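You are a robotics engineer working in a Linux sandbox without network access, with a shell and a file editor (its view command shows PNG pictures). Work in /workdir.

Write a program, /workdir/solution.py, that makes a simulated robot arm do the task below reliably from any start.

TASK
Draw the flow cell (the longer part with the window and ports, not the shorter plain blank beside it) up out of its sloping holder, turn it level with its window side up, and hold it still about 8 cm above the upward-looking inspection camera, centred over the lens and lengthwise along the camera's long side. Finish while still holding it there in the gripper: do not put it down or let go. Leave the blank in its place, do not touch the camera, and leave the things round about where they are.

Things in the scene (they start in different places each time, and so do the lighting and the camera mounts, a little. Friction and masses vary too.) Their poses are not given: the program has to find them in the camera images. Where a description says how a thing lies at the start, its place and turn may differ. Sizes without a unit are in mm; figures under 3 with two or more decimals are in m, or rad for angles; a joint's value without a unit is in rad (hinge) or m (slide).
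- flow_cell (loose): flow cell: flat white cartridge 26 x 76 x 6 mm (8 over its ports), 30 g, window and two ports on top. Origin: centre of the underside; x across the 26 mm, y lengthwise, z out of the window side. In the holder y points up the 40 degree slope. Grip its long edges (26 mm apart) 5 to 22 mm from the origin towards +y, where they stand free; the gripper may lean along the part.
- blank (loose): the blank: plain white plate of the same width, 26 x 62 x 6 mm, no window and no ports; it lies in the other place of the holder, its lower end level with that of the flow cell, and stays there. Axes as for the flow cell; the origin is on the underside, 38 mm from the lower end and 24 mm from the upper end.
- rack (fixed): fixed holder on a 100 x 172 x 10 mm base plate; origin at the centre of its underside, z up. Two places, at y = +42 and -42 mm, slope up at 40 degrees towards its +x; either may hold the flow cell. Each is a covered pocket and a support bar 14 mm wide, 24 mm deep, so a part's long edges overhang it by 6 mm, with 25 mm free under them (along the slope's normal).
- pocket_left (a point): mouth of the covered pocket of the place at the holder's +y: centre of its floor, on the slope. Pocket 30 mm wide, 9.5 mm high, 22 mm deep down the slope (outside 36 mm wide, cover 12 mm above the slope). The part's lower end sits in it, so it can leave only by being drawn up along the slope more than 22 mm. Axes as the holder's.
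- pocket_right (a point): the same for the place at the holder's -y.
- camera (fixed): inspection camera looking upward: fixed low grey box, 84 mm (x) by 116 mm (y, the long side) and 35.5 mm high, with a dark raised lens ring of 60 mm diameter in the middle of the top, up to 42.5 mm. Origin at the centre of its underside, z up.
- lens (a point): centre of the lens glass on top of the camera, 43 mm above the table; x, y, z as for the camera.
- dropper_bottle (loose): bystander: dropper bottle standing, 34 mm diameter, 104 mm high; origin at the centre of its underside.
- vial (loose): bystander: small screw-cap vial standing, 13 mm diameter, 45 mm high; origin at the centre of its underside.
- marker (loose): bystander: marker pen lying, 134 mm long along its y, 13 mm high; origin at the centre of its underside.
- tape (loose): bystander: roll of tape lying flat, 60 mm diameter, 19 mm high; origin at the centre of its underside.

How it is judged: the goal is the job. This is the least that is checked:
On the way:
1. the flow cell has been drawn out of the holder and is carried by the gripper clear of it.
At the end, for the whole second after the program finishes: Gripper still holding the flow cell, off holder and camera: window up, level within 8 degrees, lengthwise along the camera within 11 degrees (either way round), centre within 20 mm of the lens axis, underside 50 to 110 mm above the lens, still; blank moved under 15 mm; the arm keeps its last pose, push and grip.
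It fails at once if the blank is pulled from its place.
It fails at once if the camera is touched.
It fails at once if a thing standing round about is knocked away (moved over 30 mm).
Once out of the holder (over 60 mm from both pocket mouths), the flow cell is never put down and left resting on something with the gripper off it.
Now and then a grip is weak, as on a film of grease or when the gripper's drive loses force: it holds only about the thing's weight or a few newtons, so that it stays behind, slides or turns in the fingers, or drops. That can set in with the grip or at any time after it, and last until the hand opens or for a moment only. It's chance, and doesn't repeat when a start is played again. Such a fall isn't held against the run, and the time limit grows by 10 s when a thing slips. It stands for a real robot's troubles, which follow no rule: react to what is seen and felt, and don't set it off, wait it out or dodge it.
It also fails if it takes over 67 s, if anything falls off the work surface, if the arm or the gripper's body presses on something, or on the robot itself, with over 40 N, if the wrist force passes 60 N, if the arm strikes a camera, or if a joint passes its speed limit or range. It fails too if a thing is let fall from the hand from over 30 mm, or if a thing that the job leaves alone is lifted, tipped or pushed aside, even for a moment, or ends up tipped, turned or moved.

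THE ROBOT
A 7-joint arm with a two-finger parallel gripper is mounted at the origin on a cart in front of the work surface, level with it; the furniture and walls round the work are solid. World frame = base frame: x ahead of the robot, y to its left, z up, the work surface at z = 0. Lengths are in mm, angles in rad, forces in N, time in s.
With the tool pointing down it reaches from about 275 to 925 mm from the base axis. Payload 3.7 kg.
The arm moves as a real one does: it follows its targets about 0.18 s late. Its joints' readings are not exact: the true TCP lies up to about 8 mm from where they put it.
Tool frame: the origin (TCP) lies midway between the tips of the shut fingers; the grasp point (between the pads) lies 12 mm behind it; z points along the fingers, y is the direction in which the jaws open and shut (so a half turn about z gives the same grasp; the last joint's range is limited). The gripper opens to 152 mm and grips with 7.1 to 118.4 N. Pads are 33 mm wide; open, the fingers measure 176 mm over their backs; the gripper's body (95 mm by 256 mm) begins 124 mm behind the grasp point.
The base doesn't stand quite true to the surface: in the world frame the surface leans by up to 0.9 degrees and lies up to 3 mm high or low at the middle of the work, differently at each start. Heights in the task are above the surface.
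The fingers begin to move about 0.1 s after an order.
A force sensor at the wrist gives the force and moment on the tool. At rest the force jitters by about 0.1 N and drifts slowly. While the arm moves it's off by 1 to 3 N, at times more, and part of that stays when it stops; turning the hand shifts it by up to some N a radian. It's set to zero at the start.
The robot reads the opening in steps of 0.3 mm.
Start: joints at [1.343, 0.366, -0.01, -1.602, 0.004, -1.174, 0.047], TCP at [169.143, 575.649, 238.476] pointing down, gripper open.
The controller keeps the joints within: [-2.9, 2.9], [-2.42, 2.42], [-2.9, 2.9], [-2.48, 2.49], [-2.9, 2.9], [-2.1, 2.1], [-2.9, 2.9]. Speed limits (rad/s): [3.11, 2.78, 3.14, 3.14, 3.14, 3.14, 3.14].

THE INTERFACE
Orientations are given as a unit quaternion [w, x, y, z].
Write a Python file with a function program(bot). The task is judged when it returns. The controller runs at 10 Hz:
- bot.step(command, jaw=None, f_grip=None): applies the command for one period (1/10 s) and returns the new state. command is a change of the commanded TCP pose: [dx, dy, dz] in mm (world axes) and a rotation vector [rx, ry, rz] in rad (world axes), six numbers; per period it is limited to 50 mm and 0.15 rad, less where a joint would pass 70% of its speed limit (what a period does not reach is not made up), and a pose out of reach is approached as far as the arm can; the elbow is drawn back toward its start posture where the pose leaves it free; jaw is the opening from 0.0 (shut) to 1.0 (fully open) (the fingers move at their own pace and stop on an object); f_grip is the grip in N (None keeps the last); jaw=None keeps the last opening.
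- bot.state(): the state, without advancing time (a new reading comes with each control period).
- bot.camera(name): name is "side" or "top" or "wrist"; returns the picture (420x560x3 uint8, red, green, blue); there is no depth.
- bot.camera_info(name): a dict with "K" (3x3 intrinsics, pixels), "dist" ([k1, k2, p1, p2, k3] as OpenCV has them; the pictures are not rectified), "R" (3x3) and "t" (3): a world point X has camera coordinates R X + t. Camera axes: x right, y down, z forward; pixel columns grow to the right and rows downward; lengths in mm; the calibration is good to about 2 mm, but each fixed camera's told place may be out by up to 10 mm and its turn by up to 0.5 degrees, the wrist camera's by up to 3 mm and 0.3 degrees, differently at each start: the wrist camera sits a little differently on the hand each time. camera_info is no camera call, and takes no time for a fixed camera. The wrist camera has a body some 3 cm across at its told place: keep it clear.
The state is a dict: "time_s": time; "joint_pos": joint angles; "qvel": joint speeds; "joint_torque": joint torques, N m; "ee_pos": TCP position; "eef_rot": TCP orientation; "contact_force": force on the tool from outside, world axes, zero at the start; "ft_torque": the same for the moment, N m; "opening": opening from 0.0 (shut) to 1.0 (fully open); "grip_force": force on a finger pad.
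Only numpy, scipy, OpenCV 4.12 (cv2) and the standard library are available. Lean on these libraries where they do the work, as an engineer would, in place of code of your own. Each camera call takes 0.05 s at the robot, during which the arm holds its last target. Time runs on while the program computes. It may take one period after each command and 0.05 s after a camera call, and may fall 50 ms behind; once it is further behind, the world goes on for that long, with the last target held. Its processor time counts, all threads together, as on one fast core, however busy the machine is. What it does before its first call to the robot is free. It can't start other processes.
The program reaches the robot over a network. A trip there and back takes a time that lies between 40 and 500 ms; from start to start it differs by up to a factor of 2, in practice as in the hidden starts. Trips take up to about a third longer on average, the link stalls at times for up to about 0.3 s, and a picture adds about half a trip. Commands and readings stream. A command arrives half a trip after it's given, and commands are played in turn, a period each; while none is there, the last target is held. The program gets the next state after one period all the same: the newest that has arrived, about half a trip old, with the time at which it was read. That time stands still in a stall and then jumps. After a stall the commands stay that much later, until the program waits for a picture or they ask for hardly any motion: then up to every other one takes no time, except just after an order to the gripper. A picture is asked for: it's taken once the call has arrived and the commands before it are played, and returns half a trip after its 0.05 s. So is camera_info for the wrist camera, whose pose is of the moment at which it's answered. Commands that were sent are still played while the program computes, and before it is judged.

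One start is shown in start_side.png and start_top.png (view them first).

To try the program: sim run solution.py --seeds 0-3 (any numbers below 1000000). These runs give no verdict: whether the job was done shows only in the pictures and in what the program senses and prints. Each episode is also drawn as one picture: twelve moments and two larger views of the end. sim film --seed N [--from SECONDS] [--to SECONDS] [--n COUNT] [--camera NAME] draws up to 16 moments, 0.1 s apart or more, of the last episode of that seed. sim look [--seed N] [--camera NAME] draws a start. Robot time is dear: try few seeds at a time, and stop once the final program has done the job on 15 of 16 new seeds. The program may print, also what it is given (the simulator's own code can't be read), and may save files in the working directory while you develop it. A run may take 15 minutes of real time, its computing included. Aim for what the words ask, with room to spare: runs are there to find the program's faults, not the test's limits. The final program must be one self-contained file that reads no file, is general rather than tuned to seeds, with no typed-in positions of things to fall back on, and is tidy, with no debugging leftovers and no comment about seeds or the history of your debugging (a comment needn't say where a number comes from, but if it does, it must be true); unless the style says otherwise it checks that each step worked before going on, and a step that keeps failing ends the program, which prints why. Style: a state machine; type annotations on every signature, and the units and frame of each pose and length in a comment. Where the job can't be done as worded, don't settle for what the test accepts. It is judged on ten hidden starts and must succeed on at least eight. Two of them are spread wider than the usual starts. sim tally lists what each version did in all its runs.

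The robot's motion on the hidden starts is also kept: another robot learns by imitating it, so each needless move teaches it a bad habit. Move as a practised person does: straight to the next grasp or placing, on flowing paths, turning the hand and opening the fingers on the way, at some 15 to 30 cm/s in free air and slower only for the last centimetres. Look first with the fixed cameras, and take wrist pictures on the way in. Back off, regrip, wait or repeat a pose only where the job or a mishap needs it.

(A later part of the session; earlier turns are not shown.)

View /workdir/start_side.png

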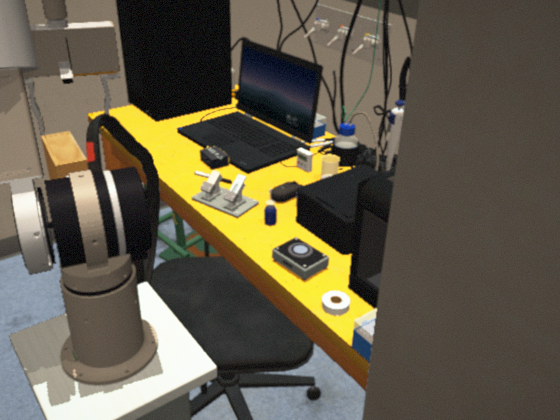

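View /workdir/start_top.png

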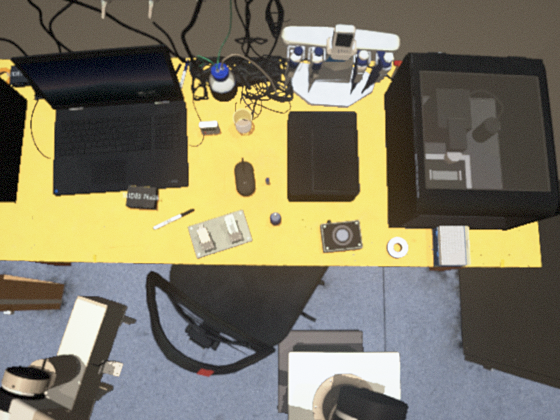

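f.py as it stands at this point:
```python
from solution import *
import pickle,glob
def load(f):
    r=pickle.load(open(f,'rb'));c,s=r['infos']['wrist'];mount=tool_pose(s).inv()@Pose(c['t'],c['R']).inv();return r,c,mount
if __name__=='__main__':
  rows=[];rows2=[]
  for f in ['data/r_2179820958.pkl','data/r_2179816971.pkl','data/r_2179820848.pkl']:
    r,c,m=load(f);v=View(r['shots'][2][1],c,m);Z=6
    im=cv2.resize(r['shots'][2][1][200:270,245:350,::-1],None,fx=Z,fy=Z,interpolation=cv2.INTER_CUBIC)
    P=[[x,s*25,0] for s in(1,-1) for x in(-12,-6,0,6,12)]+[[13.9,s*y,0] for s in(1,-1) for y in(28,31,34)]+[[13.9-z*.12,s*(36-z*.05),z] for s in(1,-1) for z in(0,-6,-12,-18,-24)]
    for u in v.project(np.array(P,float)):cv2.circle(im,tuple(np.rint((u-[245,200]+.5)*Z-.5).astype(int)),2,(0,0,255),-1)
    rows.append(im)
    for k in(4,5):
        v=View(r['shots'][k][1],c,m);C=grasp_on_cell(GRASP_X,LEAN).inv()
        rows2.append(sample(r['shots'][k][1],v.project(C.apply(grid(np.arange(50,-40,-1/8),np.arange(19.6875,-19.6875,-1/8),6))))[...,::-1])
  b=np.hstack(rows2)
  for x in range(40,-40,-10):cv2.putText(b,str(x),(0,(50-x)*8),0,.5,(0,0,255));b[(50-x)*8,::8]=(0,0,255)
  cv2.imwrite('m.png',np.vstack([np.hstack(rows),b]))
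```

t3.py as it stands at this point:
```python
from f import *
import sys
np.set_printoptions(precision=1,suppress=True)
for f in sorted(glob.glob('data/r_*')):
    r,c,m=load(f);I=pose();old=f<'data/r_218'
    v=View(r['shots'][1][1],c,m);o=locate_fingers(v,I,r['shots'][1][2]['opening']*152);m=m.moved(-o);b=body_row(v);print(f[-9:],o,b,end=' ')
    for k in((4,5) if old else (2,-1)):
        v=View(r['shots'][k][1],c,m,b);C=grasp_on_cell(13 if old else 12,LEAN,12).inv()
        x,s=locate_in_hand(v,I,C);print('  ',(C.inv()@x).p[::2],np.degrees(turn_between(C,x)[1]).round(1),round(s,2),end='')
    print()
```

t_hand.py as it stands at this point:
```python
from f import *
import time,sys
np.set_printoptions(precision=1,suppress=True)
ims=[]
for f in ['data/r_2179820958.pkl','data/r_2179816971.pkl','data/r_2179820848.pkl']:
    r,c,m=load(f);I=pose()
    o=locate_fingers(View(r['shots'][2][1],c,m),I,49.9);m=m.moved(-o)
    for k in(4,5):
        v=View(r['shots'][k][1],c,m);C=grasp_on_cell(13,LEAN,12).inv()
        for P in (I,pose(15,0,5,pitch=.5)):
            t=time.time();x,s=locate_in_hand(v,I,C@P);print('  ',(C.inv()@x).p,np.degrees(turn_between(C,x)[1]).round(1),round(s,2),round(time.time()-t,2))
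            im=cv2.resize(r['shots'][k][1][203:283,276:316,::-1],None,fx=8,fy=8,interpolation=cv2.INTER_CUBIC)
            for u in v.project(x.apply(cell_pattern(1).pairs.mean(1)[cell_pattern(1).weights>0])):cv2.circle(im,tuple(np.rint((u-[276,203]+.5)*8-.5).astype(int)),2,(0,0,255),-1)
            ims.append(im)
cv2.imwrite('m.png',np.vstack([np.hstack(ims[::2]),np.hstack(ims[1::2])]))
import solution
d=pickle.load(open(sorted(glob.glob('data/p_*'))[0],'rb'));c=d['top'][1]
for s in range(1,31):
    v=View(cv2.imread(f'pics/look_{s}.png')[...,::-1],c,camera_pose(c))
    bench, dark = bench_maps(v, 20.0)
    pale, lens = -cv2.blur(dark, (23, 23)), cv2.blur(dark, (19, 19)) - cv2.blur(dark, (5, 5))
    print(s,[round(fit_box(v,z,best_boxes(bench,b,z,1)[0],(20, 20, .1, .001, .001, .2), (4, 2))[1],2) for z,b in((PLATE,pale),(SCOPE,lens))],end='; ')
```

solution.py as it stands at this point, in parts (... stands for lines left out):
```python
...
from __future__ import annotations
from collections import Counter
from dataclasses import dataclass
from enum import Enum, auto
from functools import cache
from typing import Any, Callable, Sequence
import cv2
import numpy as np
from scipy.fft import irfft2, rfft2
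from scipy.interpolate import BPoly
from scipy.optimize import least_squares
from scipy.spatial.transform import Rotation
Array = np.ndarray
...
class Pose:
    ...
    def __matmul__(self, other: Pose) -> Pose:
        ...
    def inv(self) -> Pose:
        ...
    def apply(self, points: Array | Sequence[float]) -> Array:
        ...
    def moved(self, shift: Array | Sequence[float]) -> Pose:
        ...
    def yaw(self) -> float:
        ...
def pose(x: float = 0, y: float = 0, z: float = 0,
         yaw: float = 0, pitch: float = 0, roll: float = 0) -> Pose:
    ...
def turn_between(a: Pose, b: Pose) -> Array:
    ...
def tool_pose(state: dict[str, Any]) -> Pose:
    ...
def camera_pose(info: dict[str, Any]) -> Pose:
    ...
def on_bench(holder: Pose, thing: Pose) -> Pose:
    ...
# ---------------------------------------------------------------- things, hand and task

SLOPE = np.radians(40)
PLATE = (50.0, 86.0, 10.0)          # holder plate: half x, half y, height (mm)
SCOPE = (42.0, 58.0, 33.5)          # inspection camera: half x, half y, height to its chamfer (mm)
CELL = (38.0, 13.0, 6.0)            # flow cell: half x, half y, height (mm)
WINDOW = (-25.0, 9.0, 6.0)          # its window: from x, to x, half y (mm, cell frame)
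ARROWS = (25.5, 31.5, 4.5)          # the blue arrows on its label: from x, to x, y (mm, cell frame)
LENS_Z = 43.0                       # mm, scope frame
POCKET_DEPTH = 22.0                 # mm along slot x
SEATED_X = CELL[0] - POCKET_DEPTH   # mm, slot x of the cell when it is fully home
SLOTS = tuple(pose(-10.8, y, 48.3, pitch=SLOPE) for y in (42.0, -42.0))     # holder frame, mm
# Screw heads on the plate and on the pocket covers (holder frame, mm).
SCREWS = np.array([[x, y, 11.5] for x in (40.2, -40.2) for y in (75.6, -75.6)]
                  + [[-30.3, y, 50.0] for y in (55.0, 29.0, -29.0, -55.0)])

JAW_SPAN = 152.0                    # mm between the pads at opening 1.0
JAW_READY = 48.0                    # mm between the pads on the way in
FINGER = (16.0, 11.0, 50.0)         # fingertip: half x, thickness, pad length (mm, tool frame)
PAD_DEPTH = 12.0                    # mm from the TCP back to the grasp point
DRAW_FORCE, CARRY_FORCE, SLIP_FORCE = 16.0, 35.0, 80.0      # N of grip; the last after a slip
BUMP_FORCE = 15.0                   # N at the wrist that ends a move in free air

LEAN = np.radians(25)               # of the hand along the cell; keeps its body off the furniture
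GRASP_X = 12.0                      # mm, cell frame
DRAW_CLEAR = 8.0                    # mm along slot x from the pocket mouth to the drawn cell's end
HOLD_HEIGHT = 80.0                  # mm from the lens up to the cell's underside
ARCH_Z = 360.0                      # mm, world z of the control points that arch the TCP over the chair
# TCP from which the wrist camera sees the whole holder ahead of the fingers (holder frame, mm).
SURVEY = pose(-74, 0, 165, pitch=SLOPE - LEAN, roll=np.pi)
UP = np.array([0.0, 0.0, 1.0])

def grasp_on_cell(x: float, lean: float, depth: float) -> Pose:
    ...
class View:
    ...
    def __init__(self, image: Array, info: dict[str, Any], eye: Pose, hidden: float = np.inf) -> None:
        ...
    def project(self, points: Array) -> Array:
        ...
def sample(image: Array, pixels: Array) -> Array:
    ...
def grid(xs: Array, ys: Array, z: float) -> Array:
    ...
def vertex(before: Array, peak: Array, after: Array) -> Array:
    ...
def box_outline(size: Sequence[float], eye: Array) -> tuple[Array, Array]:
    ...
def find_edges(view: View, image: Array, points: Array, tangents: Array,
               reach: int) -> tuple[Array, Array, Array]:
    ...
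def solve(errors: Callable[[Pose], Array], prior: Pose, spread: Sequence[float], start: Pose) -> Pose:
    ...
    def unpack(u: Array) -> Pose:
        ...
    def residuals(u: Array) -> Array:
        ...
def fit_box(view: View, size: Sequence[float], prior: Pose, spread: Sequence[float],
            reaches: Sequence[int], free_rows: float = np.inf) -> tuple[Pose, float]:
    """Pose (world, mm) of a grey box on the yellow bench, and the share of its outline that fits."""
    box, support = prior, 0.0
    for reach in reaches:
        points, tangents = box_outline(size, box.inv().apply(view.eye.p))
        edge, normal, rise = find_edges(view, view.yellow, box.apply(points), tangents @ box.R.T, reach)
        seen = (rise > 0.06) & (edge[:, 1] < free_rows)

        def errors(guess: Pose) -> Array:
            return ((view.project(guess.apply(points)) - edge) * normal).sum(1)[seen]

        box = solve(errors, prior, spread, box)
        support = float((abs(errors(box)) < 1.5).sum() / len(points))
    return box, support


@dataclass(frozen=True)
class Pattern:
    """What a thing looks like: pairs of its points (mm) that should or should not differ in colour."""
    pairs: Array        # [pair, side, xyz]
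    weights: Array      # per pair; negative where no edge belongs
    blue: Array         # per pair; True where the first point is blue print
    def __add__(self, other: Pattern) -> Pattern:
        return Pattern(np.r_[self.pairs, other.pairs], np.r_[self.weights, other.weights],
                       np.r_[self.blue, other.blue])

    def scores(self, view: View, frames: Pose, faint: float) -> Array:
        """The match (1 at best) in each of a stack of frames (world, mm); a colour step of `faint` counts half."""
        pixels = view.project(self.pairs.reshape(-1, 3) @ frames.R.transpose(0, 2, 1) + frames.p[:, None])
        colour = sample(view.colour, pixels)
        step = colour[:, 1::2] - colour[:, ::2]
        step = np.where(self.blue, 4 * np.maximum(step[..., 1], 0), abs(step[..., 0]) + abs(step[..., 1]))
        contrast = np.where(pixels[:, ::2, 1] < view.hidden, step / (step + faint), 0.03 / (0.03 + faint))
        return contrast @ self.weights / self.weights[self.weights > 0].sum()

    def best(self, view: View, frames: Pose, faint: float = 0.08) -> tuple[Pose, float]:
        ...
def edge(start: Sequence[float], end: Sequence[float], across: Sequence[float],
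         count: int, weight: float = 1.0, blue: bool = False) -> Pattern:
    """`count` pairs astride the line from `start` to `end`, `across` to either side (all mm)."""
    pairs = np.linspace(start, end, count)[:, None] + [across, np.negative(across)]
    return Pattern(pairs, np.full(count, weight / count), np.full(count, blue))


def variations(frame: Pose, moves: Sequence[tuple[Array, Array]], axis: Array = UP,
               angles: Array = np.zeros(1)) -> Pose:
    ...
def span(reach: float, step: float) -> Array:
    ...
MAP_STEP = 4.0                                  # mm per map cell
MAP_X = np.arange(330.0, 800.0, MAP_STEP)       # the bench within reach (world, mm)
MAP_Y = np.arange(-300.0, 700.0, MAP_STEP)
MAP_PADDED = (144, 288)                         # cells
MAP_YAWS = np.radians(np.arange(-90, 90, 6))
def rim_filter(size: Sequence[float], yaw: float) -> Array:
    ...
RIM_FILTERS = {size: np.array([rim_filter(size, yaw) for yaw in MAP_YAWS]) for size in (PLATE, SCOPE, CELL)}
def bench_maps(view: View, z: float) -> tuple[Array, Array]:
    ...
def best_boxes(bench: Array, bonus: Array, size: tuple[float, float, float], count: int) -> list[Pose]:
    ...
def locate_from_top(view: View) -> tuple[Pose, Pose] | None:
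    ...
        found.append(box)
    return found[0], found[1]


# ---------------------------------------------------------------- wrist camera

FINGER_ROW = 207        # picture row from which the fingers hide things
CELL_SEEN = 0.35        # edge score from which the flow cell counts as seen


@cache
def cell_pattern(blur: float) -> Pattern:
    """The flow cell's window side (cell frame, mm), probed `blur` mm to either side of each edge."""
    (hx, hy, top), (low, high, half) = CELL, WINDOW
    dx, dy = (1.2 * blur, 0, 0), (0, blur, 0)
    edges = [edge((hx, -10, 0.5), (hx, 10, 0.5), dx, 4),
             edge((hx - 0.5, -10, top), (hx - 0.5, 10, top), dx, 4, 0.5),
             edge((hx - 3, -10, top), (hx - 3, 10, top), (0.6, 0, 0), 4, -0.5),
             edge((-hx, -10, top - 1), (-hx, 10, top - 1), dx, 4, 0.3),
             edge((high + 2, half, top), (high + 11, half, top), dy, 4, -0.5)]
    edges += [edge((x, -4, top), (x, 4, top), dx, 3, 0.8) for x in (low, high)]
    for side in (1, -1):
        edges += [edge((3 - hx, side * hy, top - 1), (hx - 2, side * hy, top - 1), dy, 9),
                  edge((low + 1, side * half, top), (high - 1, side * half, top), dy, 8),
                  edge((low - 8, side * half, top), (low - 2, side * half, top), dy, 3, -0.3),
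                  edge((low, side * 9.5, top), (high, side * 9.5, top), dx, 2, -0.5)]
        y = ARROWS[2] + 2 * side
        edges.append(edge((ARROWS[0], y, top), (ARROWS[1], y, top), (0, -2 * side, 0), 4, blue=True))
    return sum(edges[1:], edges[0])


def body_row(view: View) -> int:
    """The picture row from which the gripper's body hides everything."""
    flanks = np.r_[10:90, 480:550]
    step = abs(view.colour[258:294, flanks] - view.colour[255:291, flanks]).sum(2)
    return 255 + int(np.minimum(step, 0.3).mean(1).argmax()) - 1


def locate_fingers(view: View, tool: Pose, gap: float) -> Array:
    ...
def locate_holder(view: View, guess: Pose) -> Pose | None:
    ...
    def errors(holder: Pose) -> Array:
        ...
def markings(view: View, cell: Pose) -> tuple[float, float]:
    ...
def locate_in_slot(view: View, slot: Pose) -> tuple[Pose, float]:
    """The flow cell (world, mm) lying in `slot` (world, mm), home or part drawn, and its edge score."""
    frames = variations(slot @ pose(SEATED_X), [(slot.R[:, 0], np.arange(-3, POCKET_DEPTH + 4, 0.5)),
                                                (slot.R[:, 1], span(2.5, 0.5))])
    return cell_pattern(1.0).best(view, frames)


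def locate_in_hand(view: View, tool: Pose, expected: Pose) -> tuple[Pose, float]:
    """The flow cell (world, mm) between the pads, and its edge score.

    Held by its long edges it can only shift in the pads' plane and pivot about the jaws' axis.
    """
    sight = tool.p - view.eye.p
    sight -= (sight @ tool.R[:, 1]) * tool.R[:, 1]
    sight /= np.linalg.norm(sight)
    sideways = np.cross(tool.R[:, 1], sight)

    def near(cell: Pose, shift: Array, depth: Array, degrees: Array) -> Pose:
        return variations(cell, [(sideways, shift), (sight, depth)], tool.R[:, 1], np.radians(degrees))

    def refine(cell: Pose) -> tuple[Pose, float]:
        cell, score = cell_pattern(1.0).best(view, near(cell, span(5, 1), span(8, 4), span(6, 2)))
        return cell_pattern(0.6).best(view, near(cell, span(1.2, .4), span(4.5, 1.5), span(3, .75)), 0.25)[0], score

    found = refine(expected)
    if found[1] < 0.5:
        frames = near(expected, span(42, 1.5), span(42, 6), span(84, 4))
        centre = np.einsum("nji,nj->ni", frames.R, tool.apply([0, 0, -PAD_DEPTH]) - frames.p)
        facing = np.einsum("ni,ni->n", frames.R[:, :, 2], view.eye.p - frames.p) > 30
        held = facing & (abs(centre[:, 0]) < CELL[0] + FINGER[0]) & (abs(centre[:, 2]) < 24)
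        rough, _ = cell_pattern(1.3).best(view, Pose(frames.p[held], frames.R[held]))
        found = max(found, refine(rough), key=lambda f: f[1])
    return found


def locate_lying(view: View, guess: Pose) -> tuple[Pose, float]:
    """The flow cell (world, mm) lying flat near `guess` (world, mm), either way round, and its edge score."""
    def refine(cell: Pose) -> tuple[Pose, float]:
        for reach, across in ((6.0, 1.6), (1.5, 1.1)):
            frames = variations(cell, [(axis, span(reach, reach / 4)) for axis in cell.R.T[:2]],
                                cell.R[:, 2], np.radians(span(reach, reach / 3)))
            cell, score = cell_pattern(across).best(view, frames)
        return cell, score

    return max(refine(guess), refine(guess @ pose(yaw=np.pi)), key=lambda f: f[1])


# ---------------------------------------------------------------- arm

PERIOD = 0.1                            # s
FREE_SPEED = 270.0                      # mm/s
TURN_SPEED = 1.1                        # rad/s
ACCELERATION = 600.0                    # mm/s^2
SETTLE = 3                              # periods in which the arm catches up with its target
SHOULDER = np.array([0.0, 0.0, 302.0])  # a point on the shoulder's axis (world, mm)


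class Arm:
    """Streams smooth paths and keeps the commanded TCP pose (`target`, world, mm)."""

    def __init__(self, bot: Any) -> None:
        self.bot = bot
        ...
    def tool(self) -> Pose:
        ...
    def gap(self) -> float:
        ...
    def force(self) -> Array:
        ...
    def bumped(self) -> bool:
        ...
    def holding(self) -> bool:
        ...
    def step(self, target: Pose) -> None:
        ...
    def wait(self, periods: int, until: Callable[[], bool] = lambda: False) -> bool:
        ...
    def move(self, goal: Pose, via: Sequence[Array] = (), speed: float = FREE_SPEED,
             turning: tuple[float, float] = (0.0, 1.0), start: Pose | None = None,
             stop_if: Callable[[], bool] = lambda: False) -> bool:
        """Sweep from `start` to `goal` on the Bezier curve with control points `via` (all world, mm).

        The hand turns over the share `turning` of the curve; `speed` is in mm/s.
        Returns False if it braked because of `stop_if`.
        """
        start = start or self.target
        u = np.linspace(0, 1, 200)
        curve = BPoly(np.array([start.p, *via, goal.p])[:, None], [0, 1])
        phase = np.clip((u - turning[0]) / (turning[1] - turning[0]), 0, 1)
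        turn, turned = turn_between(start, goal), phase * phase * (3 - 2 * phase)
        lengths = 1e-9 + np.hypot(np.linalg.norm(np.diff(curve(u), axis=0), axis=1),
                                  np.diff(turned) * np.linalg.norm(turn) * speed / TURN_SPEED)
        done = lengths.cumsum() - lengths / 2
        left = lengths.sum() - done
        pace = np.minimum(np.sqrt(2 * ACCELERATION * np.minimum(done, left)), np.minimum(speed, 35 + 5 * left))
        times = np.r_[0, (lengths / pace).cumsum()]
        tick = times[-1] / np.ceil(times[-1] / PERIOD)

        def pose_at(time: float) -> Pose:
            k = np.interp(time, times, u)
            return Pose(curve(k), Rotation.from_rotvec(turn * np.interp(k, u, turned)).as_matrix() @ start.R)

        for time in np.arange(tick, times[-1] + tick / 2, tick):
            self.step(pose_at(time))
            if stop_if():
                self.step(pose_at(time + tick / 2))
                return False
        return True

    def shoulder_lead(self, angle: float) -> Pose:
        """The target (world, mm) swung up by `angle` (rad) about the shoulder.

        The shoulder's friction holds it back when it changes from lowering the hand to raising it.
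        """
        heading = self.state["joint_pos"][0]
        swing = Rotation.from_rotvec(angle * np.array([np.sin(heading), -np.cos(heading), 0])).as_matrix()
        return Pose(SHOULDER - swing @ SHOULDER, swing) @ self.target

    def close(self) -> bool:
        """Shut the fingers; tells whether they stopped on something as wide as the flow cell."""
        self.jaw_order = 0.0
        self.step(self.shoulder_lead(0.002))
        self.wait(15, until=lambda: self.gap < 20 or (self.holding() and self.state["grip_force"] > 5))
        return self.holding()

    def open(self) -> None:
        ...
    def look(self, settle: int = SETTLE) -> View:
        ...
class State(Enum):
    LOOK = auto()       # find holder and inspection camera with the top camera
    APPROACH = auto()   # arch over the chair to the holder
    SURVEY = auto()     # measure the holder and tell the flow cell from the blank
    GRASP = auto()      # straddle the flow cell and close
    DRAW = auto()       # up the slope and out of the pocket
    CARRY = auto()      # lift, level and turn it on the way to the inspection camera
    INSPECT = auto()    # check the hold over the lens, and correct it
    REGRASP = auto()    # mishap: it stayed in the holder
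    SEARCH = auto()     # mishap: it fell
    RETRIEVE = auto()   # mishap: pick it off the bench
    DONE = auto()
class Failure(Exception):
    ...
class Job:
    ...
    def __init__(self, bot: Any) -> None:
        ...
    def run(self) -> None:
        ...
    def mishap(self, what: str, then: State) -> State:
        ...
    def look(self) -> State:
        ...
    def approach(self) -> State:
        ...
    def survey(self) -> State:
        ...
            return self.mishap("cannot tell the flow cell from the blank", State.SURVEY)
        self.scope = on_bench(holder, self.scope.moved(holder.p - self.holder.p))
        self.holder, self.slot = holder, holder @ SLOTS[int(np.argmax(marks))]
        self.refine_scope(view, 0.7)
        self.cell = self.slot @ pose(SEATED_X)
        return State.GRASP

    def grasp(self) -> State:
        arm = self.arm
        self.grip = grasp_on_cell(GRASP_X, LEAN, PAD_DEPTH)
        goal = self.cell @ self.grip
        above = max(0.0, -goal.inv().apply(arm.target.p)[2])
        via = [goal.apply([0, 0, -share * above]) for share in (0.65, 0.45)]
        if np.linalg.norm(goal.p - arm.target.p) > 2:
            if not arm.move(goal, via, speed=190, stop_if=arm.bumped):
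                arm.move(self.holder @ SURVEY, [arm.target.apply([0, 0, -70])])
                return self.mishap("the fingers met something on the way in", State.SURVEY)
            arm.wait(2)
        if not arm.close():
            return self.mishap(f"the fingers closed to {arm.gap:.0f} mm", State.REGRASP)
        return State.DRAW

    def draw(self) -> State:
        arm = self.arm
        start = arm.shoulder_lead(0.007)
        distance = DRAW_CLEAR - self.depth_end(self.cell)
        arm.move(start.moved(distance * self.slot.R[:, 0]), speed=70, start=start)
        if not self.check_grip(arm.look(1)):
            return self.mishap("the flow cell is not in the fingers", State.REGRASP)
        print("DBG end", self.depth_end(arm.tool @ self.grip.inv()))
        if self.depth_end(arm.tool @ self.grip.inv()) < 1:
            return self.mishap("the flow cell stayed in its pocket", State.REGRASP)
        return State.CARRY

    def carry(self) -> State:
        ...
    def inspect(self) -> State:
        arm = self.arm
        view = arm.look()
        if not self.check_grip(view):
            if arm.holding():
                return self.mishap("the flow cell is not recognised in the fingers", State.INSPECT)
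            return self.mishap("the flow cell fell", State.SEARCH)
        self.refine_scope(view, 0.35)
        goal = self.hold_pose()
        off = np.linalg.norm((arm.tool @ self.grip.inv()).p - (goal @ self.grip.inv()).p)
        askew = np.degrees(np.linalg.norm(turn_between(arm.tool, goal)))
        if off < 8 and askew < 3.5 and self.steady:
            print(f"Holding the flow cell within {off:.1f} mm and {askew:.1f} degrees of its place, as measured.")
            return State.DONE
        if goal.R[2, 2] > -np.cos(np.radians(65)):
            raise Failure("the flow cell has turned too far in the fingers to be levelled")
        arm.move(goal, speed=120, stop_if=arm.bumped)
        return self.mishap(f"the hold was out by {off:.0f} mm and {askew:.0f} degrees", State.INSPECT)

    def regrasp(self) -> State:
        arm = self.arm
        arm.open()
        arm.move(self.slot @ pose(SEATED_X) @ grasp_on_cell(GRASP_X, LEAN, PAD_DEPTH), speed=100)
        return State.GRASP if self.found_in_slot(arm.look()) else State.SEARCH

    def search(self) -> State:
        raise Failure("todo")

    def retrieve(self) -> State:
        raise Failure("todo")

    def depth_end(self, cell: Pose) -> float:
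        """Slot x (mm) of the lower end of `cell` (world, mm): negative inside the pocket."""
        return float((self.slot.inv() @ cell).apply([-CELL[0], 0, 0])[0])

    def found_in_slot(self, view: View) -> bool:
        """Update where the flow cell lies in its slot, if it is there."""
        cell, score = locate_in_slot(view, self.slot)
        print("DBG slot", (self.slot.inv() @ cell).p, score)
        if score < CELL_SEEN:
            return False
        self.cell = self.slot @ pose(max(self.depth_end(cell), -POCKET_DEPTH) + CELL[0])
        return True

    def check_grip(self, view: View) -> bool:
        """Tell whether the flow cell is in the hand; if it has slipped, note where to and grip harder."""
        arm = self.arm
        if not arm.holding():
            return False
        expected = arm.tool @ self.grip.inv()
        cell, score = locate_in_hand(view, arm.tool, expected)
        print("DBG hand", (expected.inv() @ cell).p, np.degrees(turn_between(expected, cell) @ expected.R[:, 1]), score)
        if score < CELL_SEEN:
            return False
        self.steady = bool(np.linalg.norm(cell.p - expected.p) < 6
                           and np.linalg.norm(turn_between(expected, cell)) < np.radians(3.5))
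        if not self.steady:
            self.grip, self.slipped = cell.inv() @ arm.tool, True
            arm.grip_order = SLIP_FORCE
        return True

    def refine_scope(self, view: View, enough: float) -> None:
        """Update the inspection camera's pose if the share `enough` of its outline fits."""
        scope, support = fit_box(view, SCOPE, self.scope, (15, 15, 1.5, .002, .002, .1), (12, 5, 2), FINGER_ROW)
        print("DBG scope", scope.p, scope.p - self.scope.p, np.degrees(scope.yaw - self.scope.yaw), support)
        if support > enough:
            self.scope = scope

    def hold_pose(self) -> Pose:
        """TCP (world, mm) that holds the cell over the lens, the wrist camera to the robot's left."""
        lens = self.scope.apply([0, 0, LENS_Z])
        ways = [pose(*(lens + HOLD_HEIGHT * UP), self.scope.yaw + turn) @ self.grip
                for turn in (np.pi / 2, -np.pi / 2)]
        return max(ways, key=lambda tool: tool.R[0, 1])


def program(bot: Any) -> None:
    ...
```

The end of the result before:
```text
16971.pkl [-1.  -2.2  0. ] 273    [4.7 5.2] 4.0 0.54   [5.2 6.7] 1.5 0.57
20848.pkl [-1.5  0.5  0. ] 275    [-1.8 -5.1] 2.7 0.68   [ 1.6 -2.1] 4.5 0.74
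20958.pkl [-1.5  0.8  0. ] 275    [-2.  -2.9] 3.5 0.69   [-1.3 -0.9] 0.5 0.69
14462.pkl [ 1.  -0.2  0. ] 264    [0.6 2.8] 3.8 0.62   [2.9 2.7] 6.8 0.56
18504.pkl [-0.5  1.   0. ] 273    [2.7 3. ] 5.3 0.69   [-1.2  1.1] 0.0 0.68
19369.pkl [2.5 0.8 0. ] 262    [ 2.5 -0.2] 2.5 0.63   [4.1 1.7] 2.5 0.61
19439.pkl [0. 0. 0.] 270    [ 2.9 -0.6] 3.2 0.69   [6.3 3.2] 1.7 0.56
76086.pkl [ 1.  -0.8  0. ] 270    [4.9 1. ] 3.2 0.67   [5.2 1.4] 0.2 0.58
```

```bash
cd /workdir; cat > t4.py <<'E'
from f import *
import sys
np.set_printoptions(precision=1,suppress=True,linewidth=200)
ims=[];prof=[]
for f in sorted(glob.glob('data/r_*')):
    r,c,m=load(f);I=pose();old=f<'data/r_218'
    v=View(r['shots'][1][1],c,m);o=locate_fingers(v,I,r['shots'][1][2]['opening']*152);m=m.moved(-o);b=body_row(v)
    for k in((4,5) if old else (2,-1)):
        v=View(r['shots'][k][1],c,m,b);C=grasp_on_cell(13 if old else 12,LEAN,12).inv()
        # nominal pitch and depth; slide so that window top matches
        e=edge((9,-4,6),(9,4,6),(.7,0,0),5);x0=locate_in_hand(v,I,C)[0]
        u=v.project(x0.apply([[9,0,6]]))[0,1]
        d=np.arange(-8,8,.1);d0=d[np.argmin([abs(v.project((C@pose(a)).apply([[9,0,6]]))[0,1]-u) for a in d])]
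        x,_=e.best(v,variations(C@pose(d0),[(C.R[:,0],span(1,.1))]),.3)
        ims.append(sample(r['shots'][k][1],v.project(x.apply(grid(np.arange(48,-40,-.1),np.arange(15,-15,-.25),6))))[...,::-1])
b=np.hstack(ims)
for x in (43,38,31.5,25.5,9,-25,-30,-38):cv2.putText(b,str(x),(0,int((48-x)*10)),0,.5,(0,0,255));b[int((48-x)*10),::6]=(0,0,255)
cv2.imwrite('m.png',b)
E
python3 t4.py
```

View /workdir/m.png

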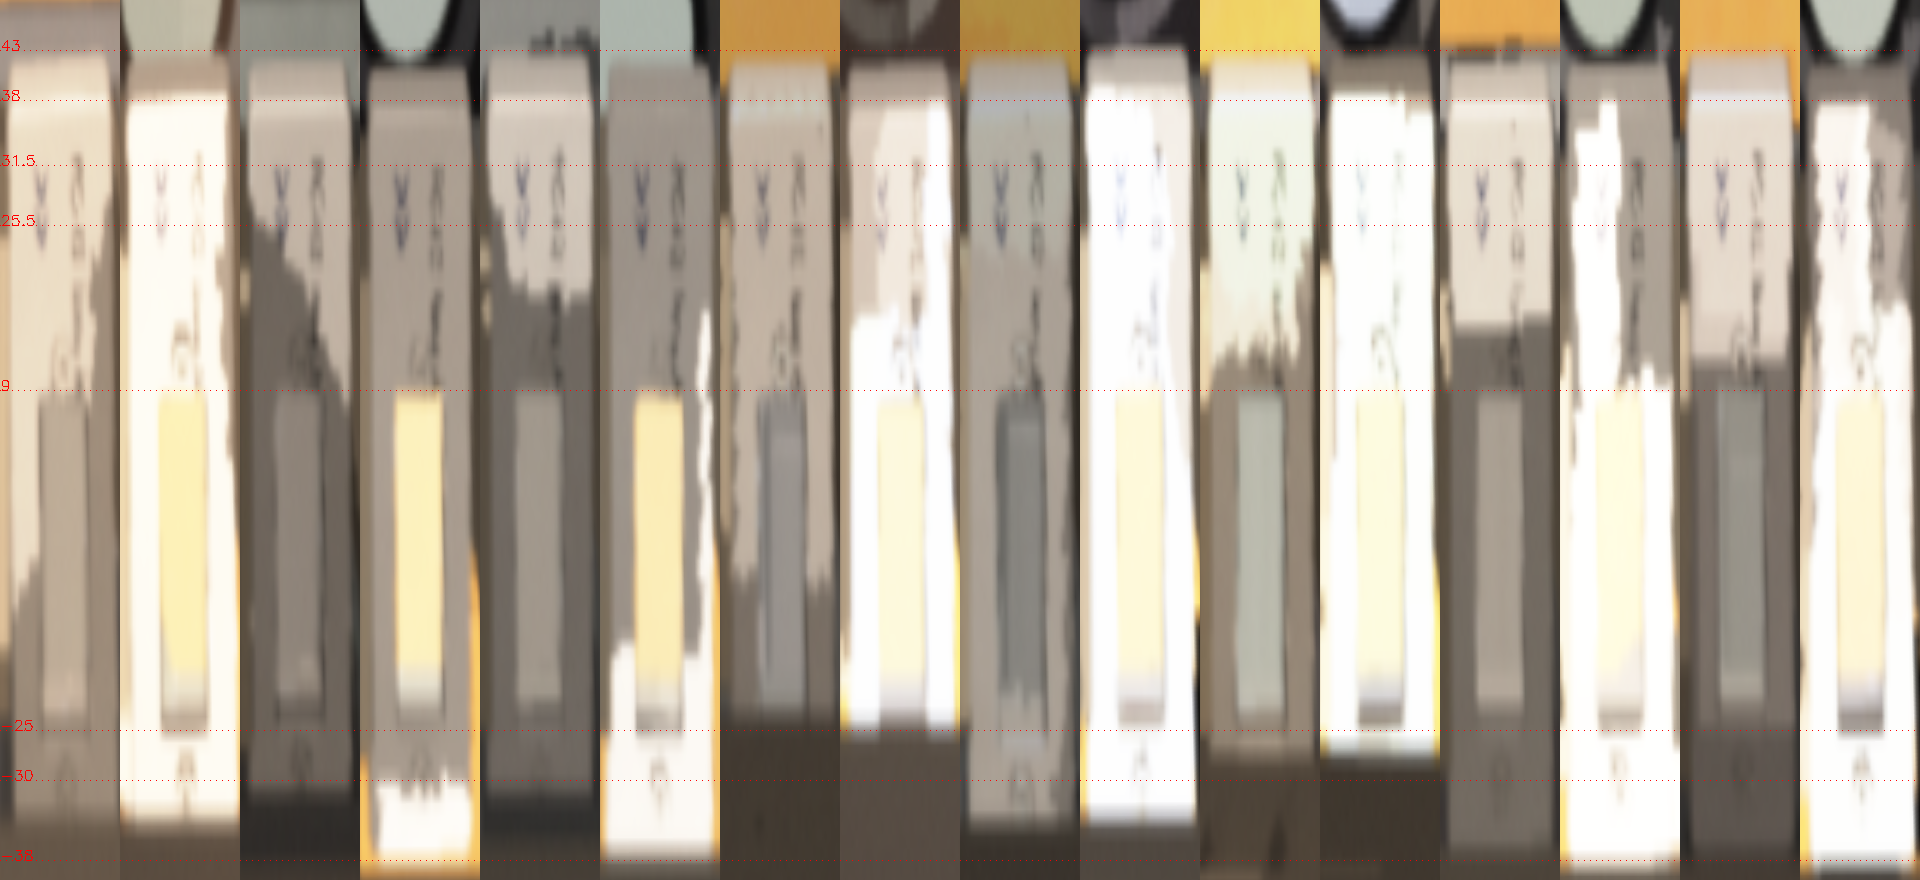

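```bash
cd /workdir; python3 - <<'E'
s=open('solution.py').read()
def rep(a,b,n=1):
    global s
    assert s.count(a)>=1,a
    s=s.replace(a,b)
rep("    blue: Array         # per pair; True where the first point is blue print","    tones: Array        # per pair: which way (lighter, yellower) the second point differs; zeros for any way")
rep("np.r_[self.blue, other.blue]","np.r_[self.tones, other.tones]")
rep("        step = np.where(self.blue, 4 * np.maximum(step[..., 1], 0), abs(step[..., 0]) + abs(step[..., 1]))",
"""        step = np.where(self.tones.any(1), np.maximum(np.einsum("npc,pc->np", step, self.tones), 0),
                        abs(step[..., 0]) + abs(step[..., 1]))""")
rep("blue: bool = False","tone: tuple[float, float] = (0, 0)")
rep("np.full(count, blue)","np.tile(np.float32(tone), (count, 1))")
rep("blue=True","tone=(0, 4)")
rep("ARROWS = (25.5, 31.5, 4.5)","ARROWS = (24.5, 30.5, 4.5)")
rep('''    edges = [edge((hx, -10, 0.5), (hx, 10, 0.5), dx, 4),
             edge((hx - 0.5, -10, top), (hx - 0.5, 10, top), dx, 4, 0.5),
             edge((hx - 3, -10, top), (hx - 3, 10, top), (0.6, 0, 0), 4, -0.5),
             edge((-hx, -10, top - 1), (-hx, 10, top - 1), dx, 4, 0.3),
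             edge((high + 2, half, top), (high + 11, half, top), dy, 4, -0.5)]
    edges += [edge((x, -4, top), (x, 4, top), dx, 3, 0.8) for x in (low, high)]
''','''    edges = [edge((hx, -10, 0.5), (hx, 10, 0.5), dx, 5, 1.2),
             edge((hx - 4, -10, top), (hx - 4, 10, top), (0.5, 0, 0), 4, -0.5),
             edge((-hx, -10, top - 1), (-hx, 10, top - 1), dx, 4, 0.3),
             edge((high, -4, top), (high, 4, top), dx, 4, 1.2),
             edge((low, -4, top), (low, 4, top), dx, 3, 0.8, tone=(1, 0)),
             edge((high + 2, half, top), (high + 11, half, top), dy, 4, -0.5)]
''')
rep("argmax()) - 1","argmax()) + 1")
open('solution.py','w').write(s)
E
python3 t3.py; python3 t_hand.py | head -12
```

```text
16971.pkl [-1.  -2.2  0. ] 275    [0.3 1.8] -0.7 0.52   [5.2 6.7] 1.5 0.56
20848.pkl [-1.5  0.5  0. ] 277    [-3.9 -5.9] -0.7 0.65   [-2.9 -4.8] -1.3 0.72
20958.pkl [-1.5  0.8  0. ] 277    [ 0.1 -0.8] 2.5 0.66   [0.7 0.7] 0.5 0.76
14462.pkl [ 1.  -0.2  0. ] 266    [1.7 3.8] 4.2 0.63   [-0.7  2.6] 0.2 0.55
18504.pkl [-0.5  1.   0. ] 275    [2.7 3. ] 4.0 0.73   [-1.2  1.1] 0.0 0.69
19369.pkl [2.5 0.8 0. ] 264    [1.9 0.3] -0.3 0.6   [3.  1.4] 0.0 0.62
19439.pkl [0. 0. 0.] 272    [ 1.8 -1.6] 1.5 0.65   [4.3 0.9] 0.5 0.61
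76086.pkl [ 1.  -0.8  0. ] 272    [4.8 1.8] 0.8 0.61   [5.3 2. ] 0.5 0.59
   [0.5 0.  0.9] 1.0 0.66 0.03
   [ 9.9 -0.  -5.2] 22.6 0.52 0.03
   [-2.8 -0.  -2.2] -0.5 0.77 0.03
   [ 0.4 -0.   0.6] 0.6 0.77 0.56
   [-2.7 -0.  -0.9] -1.5 0.53 0.03
   [-1.  -0.   0.5] -1.4 0.53 0.5
   [1.9 0.  3.7] 0.5 0.59 0.02
   [ 3.6 -0.   5.1] 1.4 0.6 0.31
   [-5.3 -0.  -8. ] -1.3 0.64 0.02
   [ 9.4 -0.  -4.8] 23.4 0.51 0.02
   [-4.6 -0.  -6.6] -2.7 0.72 0.02
   [-4.2 -0.  -6.7] -2.1 0.72 0.3
```

```bash
cd /workdir; python3 - <<'E'
s=open('solution.py').read()
def rep(a,b):
    global s
    assert s.count(a)>=1,a
    s=s.replace(a,b)
def between(a,b,new):
    global s
    i=s.index(a);j=s.index(b,i);s=s[:i]+new+s[j:]
between('def locate_in_hand','def locate_lying','''def locate_in_hand(view: View, tool: Pose, expected: Pose, thorough: bool) -> tuple[Pose, float]:
    """The flow cell (world, mm) between the pads of `tool` (world, mm), and its score.

    Held by its long edges it can only shift in the pads' plane and pivot about the jaws' axis.
    A pose far from `expected` is believed only if it matches clearly better.
    """
    jaws = tool.R[:, 1]
    sideways = np.cross(jaws, tool.p - view.eye.p)
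    sideways /= np.linalg.norm(sideways)
    sight = np.cross(sideways, jaws)

    def near(cell: Pose, shift: Array, depth: Array, degrees: Array) -> Pose:
        return variations(cell, [(sideways, shift), (sight, depth)], jaws, np.radians(degrees))

    def refine(cell: Pose, degrees: float) -> tuple[Pose, float]:
        cell, score = cell_pattern(1.0).best(view, near(cell, span(4, .67), span(6, 3), span(degrees, 1)))
        fine = near(cell, span(.8, .4), span(3, 1.5), span(degrees / 3, degrees / 6))
        return cell_pattern(0.6).best(view, fine, faint=0.25)[0], score

    kept = refine(expected, 1)
    if thorough or kept[1] < CELL_SURE:
        frames = near(expected, span(42, 1.5), span(42, 7), span(84, 4))
        pads = np.einsum("nji,nj->ni", frames.R, tool.apply([0, 0, -PAD_DEPTH]) - frames.p)
        facing = np.einsum("ni,ni->n", frames.R[:, :, 2], view.eye.p - frames.p) > 30
        held = facing & (abs(pads[:, 0]) < CELL[0] + FINGER[0]) & (abs(pads[:, 2]) < 24)
        rivals = [expected, cell_pattern(1.3).best(view, Pose(frames.p[held], frames.R[held]))[0]]
    else:
        slid = variations(expected, [(expected.R[:, 0], span(40, 1))])
        rivals = [cell_pattern(1.0).best(view, slid)[0]]
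    moved = max((refine(rival, 6) for rival in rivals), key=lambda found: found[1])
    return moved if moved[1] > kept[1] + 0.04 else kept


''')
rep("CELL_SEEN = 0.35        # edge score from which the flow cell counts as seen","CELL_SEEN = 0.38        # pattern score from which the flow cell counts as seen\nCELL_SURE = 0.5         # and from which no better match need be sought\nLABEL_INK = 0.008       # darkness of print from which the label counts as seen")
rep("def check_grip(self, view: View)","def check_grip(self, view: View, thorough: bool)")
rep("locate_in_hand(view, arm.tool, expected)","locate_in_hand(view, arm.tool, expected, thorough)")
rep("self.check_grip(arm.look(1))","self.check_grip(arm.look(1), thorough=False)")
rep("self.check_grip(view)","self.check_grip(view, thorough=True)")
rep("cell.p - expected.p) < 6","cell.p - expected.p) < 8")
rep("GRASP_X = 12.0  ","GRASP_X = 11.0  ")
rep("DRAW_CLEAR = 8.0  ","""SIDE_TRIM = -1.8                    # mm along slot y: the hand arrives this much to the other side
# The joints stick when they reverse, which would wedge the cell in its pocket. So the hand dips this
# far (mm, slot frame) and scoops up to the grasp: all joints then already run the way of the draw.
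SCOOP = np.array([-9.0, 0.0, -3.5])
DRAW_LIFT = 2.0                     # mm along slot z over the draw, so that the cell does not rub
DRAW_CLEAR = 11.0 """)
rep("SHOULDER = np.array([0.0, 0.0, 302.0])  # a point on the shoulder's axis (world, mm)\n","")
between("    def shoulder_lead","    def close","")
rep("        self.step(self.shoulder_lead(0.002))\n","")
rep("turning: tuple[float, float] = (0.0, 1.0), start: Pose | None = None,\n             stop_if","turning: tuple[float, float] = (0.0, 1.0),\n             stop_if")
rep("Sweep from `start` to `goal`","Sweep to `goal`");rep("start = start or self.target","start = self.target")
between("    def grasp(self)","        if not self.check_grip(arm.look(1)",'''    def grasp(self) -> State:
        arm = self.arm
        self.grip = grasp_on_cell(GRASP_X, LEAN, PAD_DEPTH)
        goal = self.cell @ pose(y=SIDE_TRIM) @ self.grip
        dip = goal.moved(self.slot.R @ SCOOP)
        above = max(0.0, -dip.inv().apply(arm.target.p)[2])
        via = [dip.apply([0, 0, -share * above]) for share in (0.7, 0.5)]
        if not arm.move(dip, via, speed=190, turning=(0.0, 0.6), stop_if=arm.bumped):
            arm.move(self.holder @ SURVEY, [arm.target.apply([0, 0, -70])])
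            return self.mishap("the fingers met something on the way in", State.SURVEY)
        arm.wait(1)
        arm.move(goal, speed=40)
        if not arm.close():
            return self.mishap(f"the fingers closed to {arm.gap:.0f} mm", State.REGRASP)
        return State.DRAW

    def draw(self) -> State:
        arm = self.arm
        pull = [DRAW_CLEAR - self.lower_end(self.cell), 0, DRAW_LIFT]
        arm.move(arm.target.moved(self.slot.R @ pull), speed=80)
''')
rep("depth_end","lower_end")
between("    def regrasp(self)","    def lower_end",'''    def regrasp(self) -> State:
        arm = self.arm
        arm.open()
        arm.move(self.slot @ pose(SEATED_X) @ grasp_on_cell(GRASP_X, LEAN, 0), speed=100)
        return State.GRASP if self.found_in_slot(arm.look()) else State.SEARCH

    def search(self) -> State:
        arm = self.arm
        arm.jaw_order, arm.grip_order = JAW_READY, DRAW_FORCE
        lookout = pose(min(self.holder.p[0], self.scope.p[0]) - 70, arm.tool.p[1], LOOKOUT_Z, roll=np.pi)
        if not arm.move(lookout, [np.r_[arm.target.p[:2], LOOKOUT_Z]], turning=(0.2, 1.0), stop_if=arm.bumped):
            raise Failure("the hand met something while looking for the flow cell")
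        view = arm.look()
        if self.found_in_slot(view):
            return State.GRASP
        bench, _ = bench_maps(view, self.holder.p[2] + CELL[2])
        self.cell, score = max((locate_lying(view, on_bench(self.holder, guess))
                                for guess in best_boxes(bench, np.zeros_like(bench), CELL, 10)),
                               key=lambda found: found[1])
        print("DBG lying", self.cell.p, self.cell.yaw, score, markings(view, self.cell))
        if score < CELL_SEEN:
            raise Failure("the flow cell fell and lies neither in its slot nor flat on the bench")
        free = [x for x in (5, -5, 15, -15, 25) if room_for_fingers(view, self.cell @ pose(x))]
        if not free:
            raise Failure("the flow cell fell too close to something to be picked up")
        self.grip = grasp_on_cell(free[0], 0, CELL[2] / 2 - BENCH_CLEAR)
        if (self.cell @ self.grip).R[0, 0] < 0:
            self.grip = self.grip @ pose(yaw=np.pi)
        return State.RETRIEVE

    def retrieve(self) -> State:
        arm = self.arm
        hover = (self.cell @ self.grip).moved(55 * UP)
        if not arm.move(hover, [hover.p + 90 * UP], turning=(0.0, 0.7), stop_if=arm.bumped):
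            return self.mishap("the hand met something above the fallen flow cell", State.SEARCH)
        view = arm.look()
        cell, score = locate_lying(view, self.cell)
        print("DBG lying", cell.p, cell.yaw, score, markings(view, cell))
        if score < CELL_SEEN or cell.R[:, 0] @ self.cell.R[:, 0] < 0:
            return self.mishap("the fallen flow cell is not where it was seen", State.SEARCH)
        if markings(view, cell)[1] < LABEL_INK:
            raise Failure("the flow cell fell window side down and cannot be turned over in the hand")
        arm.jaw_order = JAW_NARROW
        goal = cell @ self.grip
        if not (arm.move(goal.moved(5 * UP), speed=100, stop_if=arm.bumped) and arm.touch_down(14)):
            return self.mishap("the fingers did not find the bench beside the flow cell", State.SEARCH)
        arm.move(Pose(np.r_[goal.p[:2], arm.tool.p[2] + BENCH_CLEAR], goal.R))
        arm.grip_order = CARRY_FORCE
        if not arm.close():
            return self.mishap(f"the fingers closed to {arm.gap:.0f} mm", State.SEARCH)
        return State.CARRY

''')
rep("    def close(self)",'''    def touch_down(self, distance: float) -> bool:
        """Creep down at most `distance` mm; tells whether the fingers touched something."""
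        self.wait(SETTLE + 2)
        unloaded = self.force[2]
        for _ in range(int(distance / CREEP)):
            self.step(self.target.moved(-CREEP * UP))
            if self.force[2] > unloaded + 3:
                return True
        return False

    def close(self)''')
rep("SETTLE = 3 ","CREEP = 0.35                            # mm per period while feeling for a surface\nSETTLE = 3 ")
rep("FINGER = (","JAW_NARROW = 38.0                   # mm between the pads round a fallen cell\nFINGER = (")
rep("ARCH_Z = ","BENCH_CLEAR = 1.0                   # mm between fingertips and bench when picking up a fallen cell\nLOOKOUT_Z = 210.0                   # mm, world z of the TCP when looking for a fallen cell\nARCH_Z = ")
rep('''# ---------------------------------------------------------------- arm
''','''def room_for_fingers(view: View, place: Pose) -> bool:
    """Whether bare bench shows on both sides of `place` (world, mm; x along the cell)."""
    beside = np.arange(CELL[1] + 5, JAW_NARROW / 2 + FINGER[1] + 7, 2)
    pixels = view.project(place.apply(grid(span(FINGER[0] + 4, 2), np.r_[beside, -beside], 0)))
    return bool((sample(view.yellow, pixels) > 0.4 * np.percentile(view.yellow, 85)).mean() > 0.98)


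# ---------------------------------------------------------------- arm
''')
open('solution.py','w').write(s)
E
sed -i 's/locate_in_hand(v,I,C)/locate_in_hand(v,I,C,k in(5,-1))/' t3.py; sed -i 's/locate_in_hand(v,I,C@P)/locate_in_hand(v,I,C@P,k==5)/' t_hand.py; python3 t3.py;  python3 t_hand.py | head -12; cat solution.py hook.py > dev.py; sim run dev.py --seeds 8-11 | tee log2.txt
```

```text
16971.pkl [-1.  -2.2  0. ] 275    [-2.  -0.2] -1.3 0.53   [2.3 4. ] 0.3 0.57
20848.pkl [-1.5  0.5  0. ] 277    [-3.2 -5.2] -0.7 0.65   [-2.2 -4.1] -0.8 0.72
20958.pkl [-1.5  0.8  0. ] 277    [ 0. -0.] 1.0 0.66   [ 0. -0.] 1.0 0.77
14462.pkl [ 1.  -0.2  0. ] 266    [0.5 3.6] 1.2 0.63   [-0.5  2.4] 0.7 0.55
18504.pkl [-0.5  1.   0. ] 275    [3.  3.6] 4.0 0.73   [-1.2  1.1] -0.2 0.69
19369.pkl [2.5 0.8 0. ] 264    [ 2.3 -0. ] 1.3 0.6   [4.  2.5] 0.7 0.63
19439.pkl [0. 0. 0.] 272    [ 2.8 -0.5] 1.3 0.66   [5.  1.6] 0.7 0.6
76086.pkl [ 1.  -0.8  0. ] 272    [3.8 0.7] 0.2 0.61   [6.  2.7] 0.8 0.6
   [ 0. -0. -0.] 0.8 0.66 0.05
   [ 1.1 -0.   1.3] 0.6 0.66 0.49
   [-1.2 -0.  -1. ] -0.7 0.78 0.51
   [-1.7 -0.  -1.5] -0.4 0.78 0.47
   [-0.8  0.   0.7] -0.3 0.54 0.06
   [-1.8 -0.  -0.1] -1.4 0.54 0.57
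   [2.3 0.  4. ] 0.3 0.59 0.65
   [ 3.3 -0.   4.7] 1.6 0.59 0.55
   [-5.  -0.  -7.6] -1.0 0.65 0.05
   [-4.5 -0.  -7.1] -1.4 0.66 0.37
   [-3.  -0.  -5.4] -1.3 0.72 0.49
   [-2.2 -0.  -4.4] -1.4 0.72 0.5
seed 8: ran (15.39 s, 0.76 s of it while the program computed)
  peaks (forces smoothed over 0.04 s; joint_speed as a share of its limit): {'wrist_N': 2.07, 'joint_speed': 0.28}
  printed:
    data/r_2192133568.pkl
    DBG fingers [-1.   -0.75  0.  ]
    DBG holder [502.13 340.28   3.2 ] [3.05 8.55 3.22] [0.35 0.01 0.01] 0.2390058012683859
    DBG marks [(0.2566399574279785, 0.01879291981458664), (5.3882598876953125e-05, 0.001165494555607438)] [0.5500597608449994, 0.28766964920086385]
    DBG scope [471.46 116.33   1.88] [-3.07 -3.7  -0.01] 0.4102965146267685 0.24
    DBG hand [3.81 0.   2.64] -0.33333333333333626 0.6900260317122988
    DBG end 11.255001021175268
    DBG hand [7.1  0.   5.73] -1.1666666666666676 0.6444016650227012
    DBG scope [474.06 113.16  -2.18] [-0.46 -6.87 -4.08] 0.9533168608058711 0.62
    12.7 s: the hold was out by 17 mm and 1 degrees
    DBG hand [-0.18  0.    0.17] -0.8333333333333339 0.7260223531875531
    DBG scope [474.41 111.76  -2.5 ] [ 0.35 -1.4  -0.32] -0.11843975318743576 0.65
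    Holding the flow cell within 1.9 mm and 0.2 degrees of its place, as measured.
seed 9: ran (13.47 s, 0.25 s of it while the program computed)
  peaks (forces smoothed over 0.04 s; joint_speed as a share of its limit): {'wrist_N': 4.57, 'joint_speed': 0.33}
  printed:
    data/r_2192134102.pkl
    DBG fingers [0.5 1.5 0. ]
    DBG holder [515.55 302.04   1.79] [-7.25 -0.03  1.81] [0.27 0.16 0.26] -0.2756218905809879
    DBG marks [(0.23865509033203125, 0.027830833569169044), (6.246566772460938e-05, 0.0027179692406207323)] [0.5808667263711736, 0.2954756560922758]
    DBG scope [462.97  18.62  -4.78] [ 0.5  -5.21 -5.43] 0.9184322524693771 0.79
    DBG hand [ 5.49 -0.    3.16] 0.0 0.6449491205981426
    DBG end 11.238035702131825
    DBG hand [ 2.21 -0.    0.05] 1.333333333333334 0.6910481887390546
    DBG scope [463.83  18.01  -1.21] [ 0.86 -0.61  3.57] 0.31172446932675624 0.67
    Holding the flow cell within 2.1 mm and 0.2 degrees of its place, as measured.
seed 10: ran (15.71 s, 0.72 s of it while the program computed)
  peaks (forces smoothed over 0.04 s; joint_speed as a share of its limit): {'wrist_N': 2.05, 'joint_speed': 0.33}
  printed:
    data/r_2192128499.pkl
    DBG fingers [-1. -2.  0.]
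    DBG holder [478.41 244.45   1.55] [3.38 0.49 1.57] [0.28 0.16 0.25] 0.04439974902889768
    DBG marks [(0.23216915130615234, 0.0252235047519207), (0.0, 0.001499665668234229)] [0.5936894244869507, 0.3026145808406893]
    DBG scope [497.18   8.94 -16.42] [  3.69 -10.78 -16.85] 2.084759924921324 0.96
    DBG hand [3.51 0.   0.89] 0.33333333333333587 0.6854144150549164
    DBG end 11.413869458368666
    DBG hand [ 4.02 -0.   -1.57] -1.3333333333333341 0.598005040789245
    DBG scope [492.35   7.96  -5.17] [-4.84 -0.98 11.25] 0.6516572075290723 0.58
    12.8 s: the hold was out by 12 mm and 1 degrees
    DBG hand [ 2.82 -0.   -2.51] -0.3333333333333334 0.5920681683740231
    DBG scope [491.31   8.25  -2.71] [-1.04  0.28  2.46] -0.4315486415702408 0.63
    Holding the flow cell within 2.2 mm and 0.4 degrees of its place, as measured.
seed 11: ran (13.07 s, 0.29 s of it while the program computed)
  peaks (forces smoothed over 0.04 s; joint_speed as a share of its limit): {'wrist_N': 7.13, 'joint_speed': 0.34}
  printed:
    data/r_2192133849.pkl
    DBG fingers [-1.5   1.25  0.  ]
    DBG holder [480.46 243.84  -3.73] [15.57  4.71 -3.71] [ 0.24 -0.2   0.05] -0.14304717310226317
    DBG marks [(0.1248171329498291, 0.02491876110434532), (0.0, 0.002025275258347392)] [0.5862105503270393, 0.2698941513467907]
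    DBG scope [506.72  13.67 -14.06] [ 1.23 -7.23 -9.49] 0.5865318724005214 0.81
    DBG hand [6.81 0.   3.97] -1.3333333333333302 0.6214170852981028
    DBG end 11.386623213323396
    DBG hand [3.81 0.   0.62] 0.8333333333333338 0.6378711105793529
    DBG scope [507.27  12.53  -5.06] [ 0.54 -1.14  9.  ] 0.43650821469570233 0.6
    Holding the flow cell within 7.5 mm and 0.4 degrees of its place, as measured.
seed 8 drawn, picture: /workdir/pics/film_17_8.png
seed 9 drawn, picture: /workdir/pics/film_17_9.png
seed 10 drawn, picture: /workdir/pics/film_17_10.png
seed 11 drawn, picture: /workdir/pics/film_17_11.png
4 run
```

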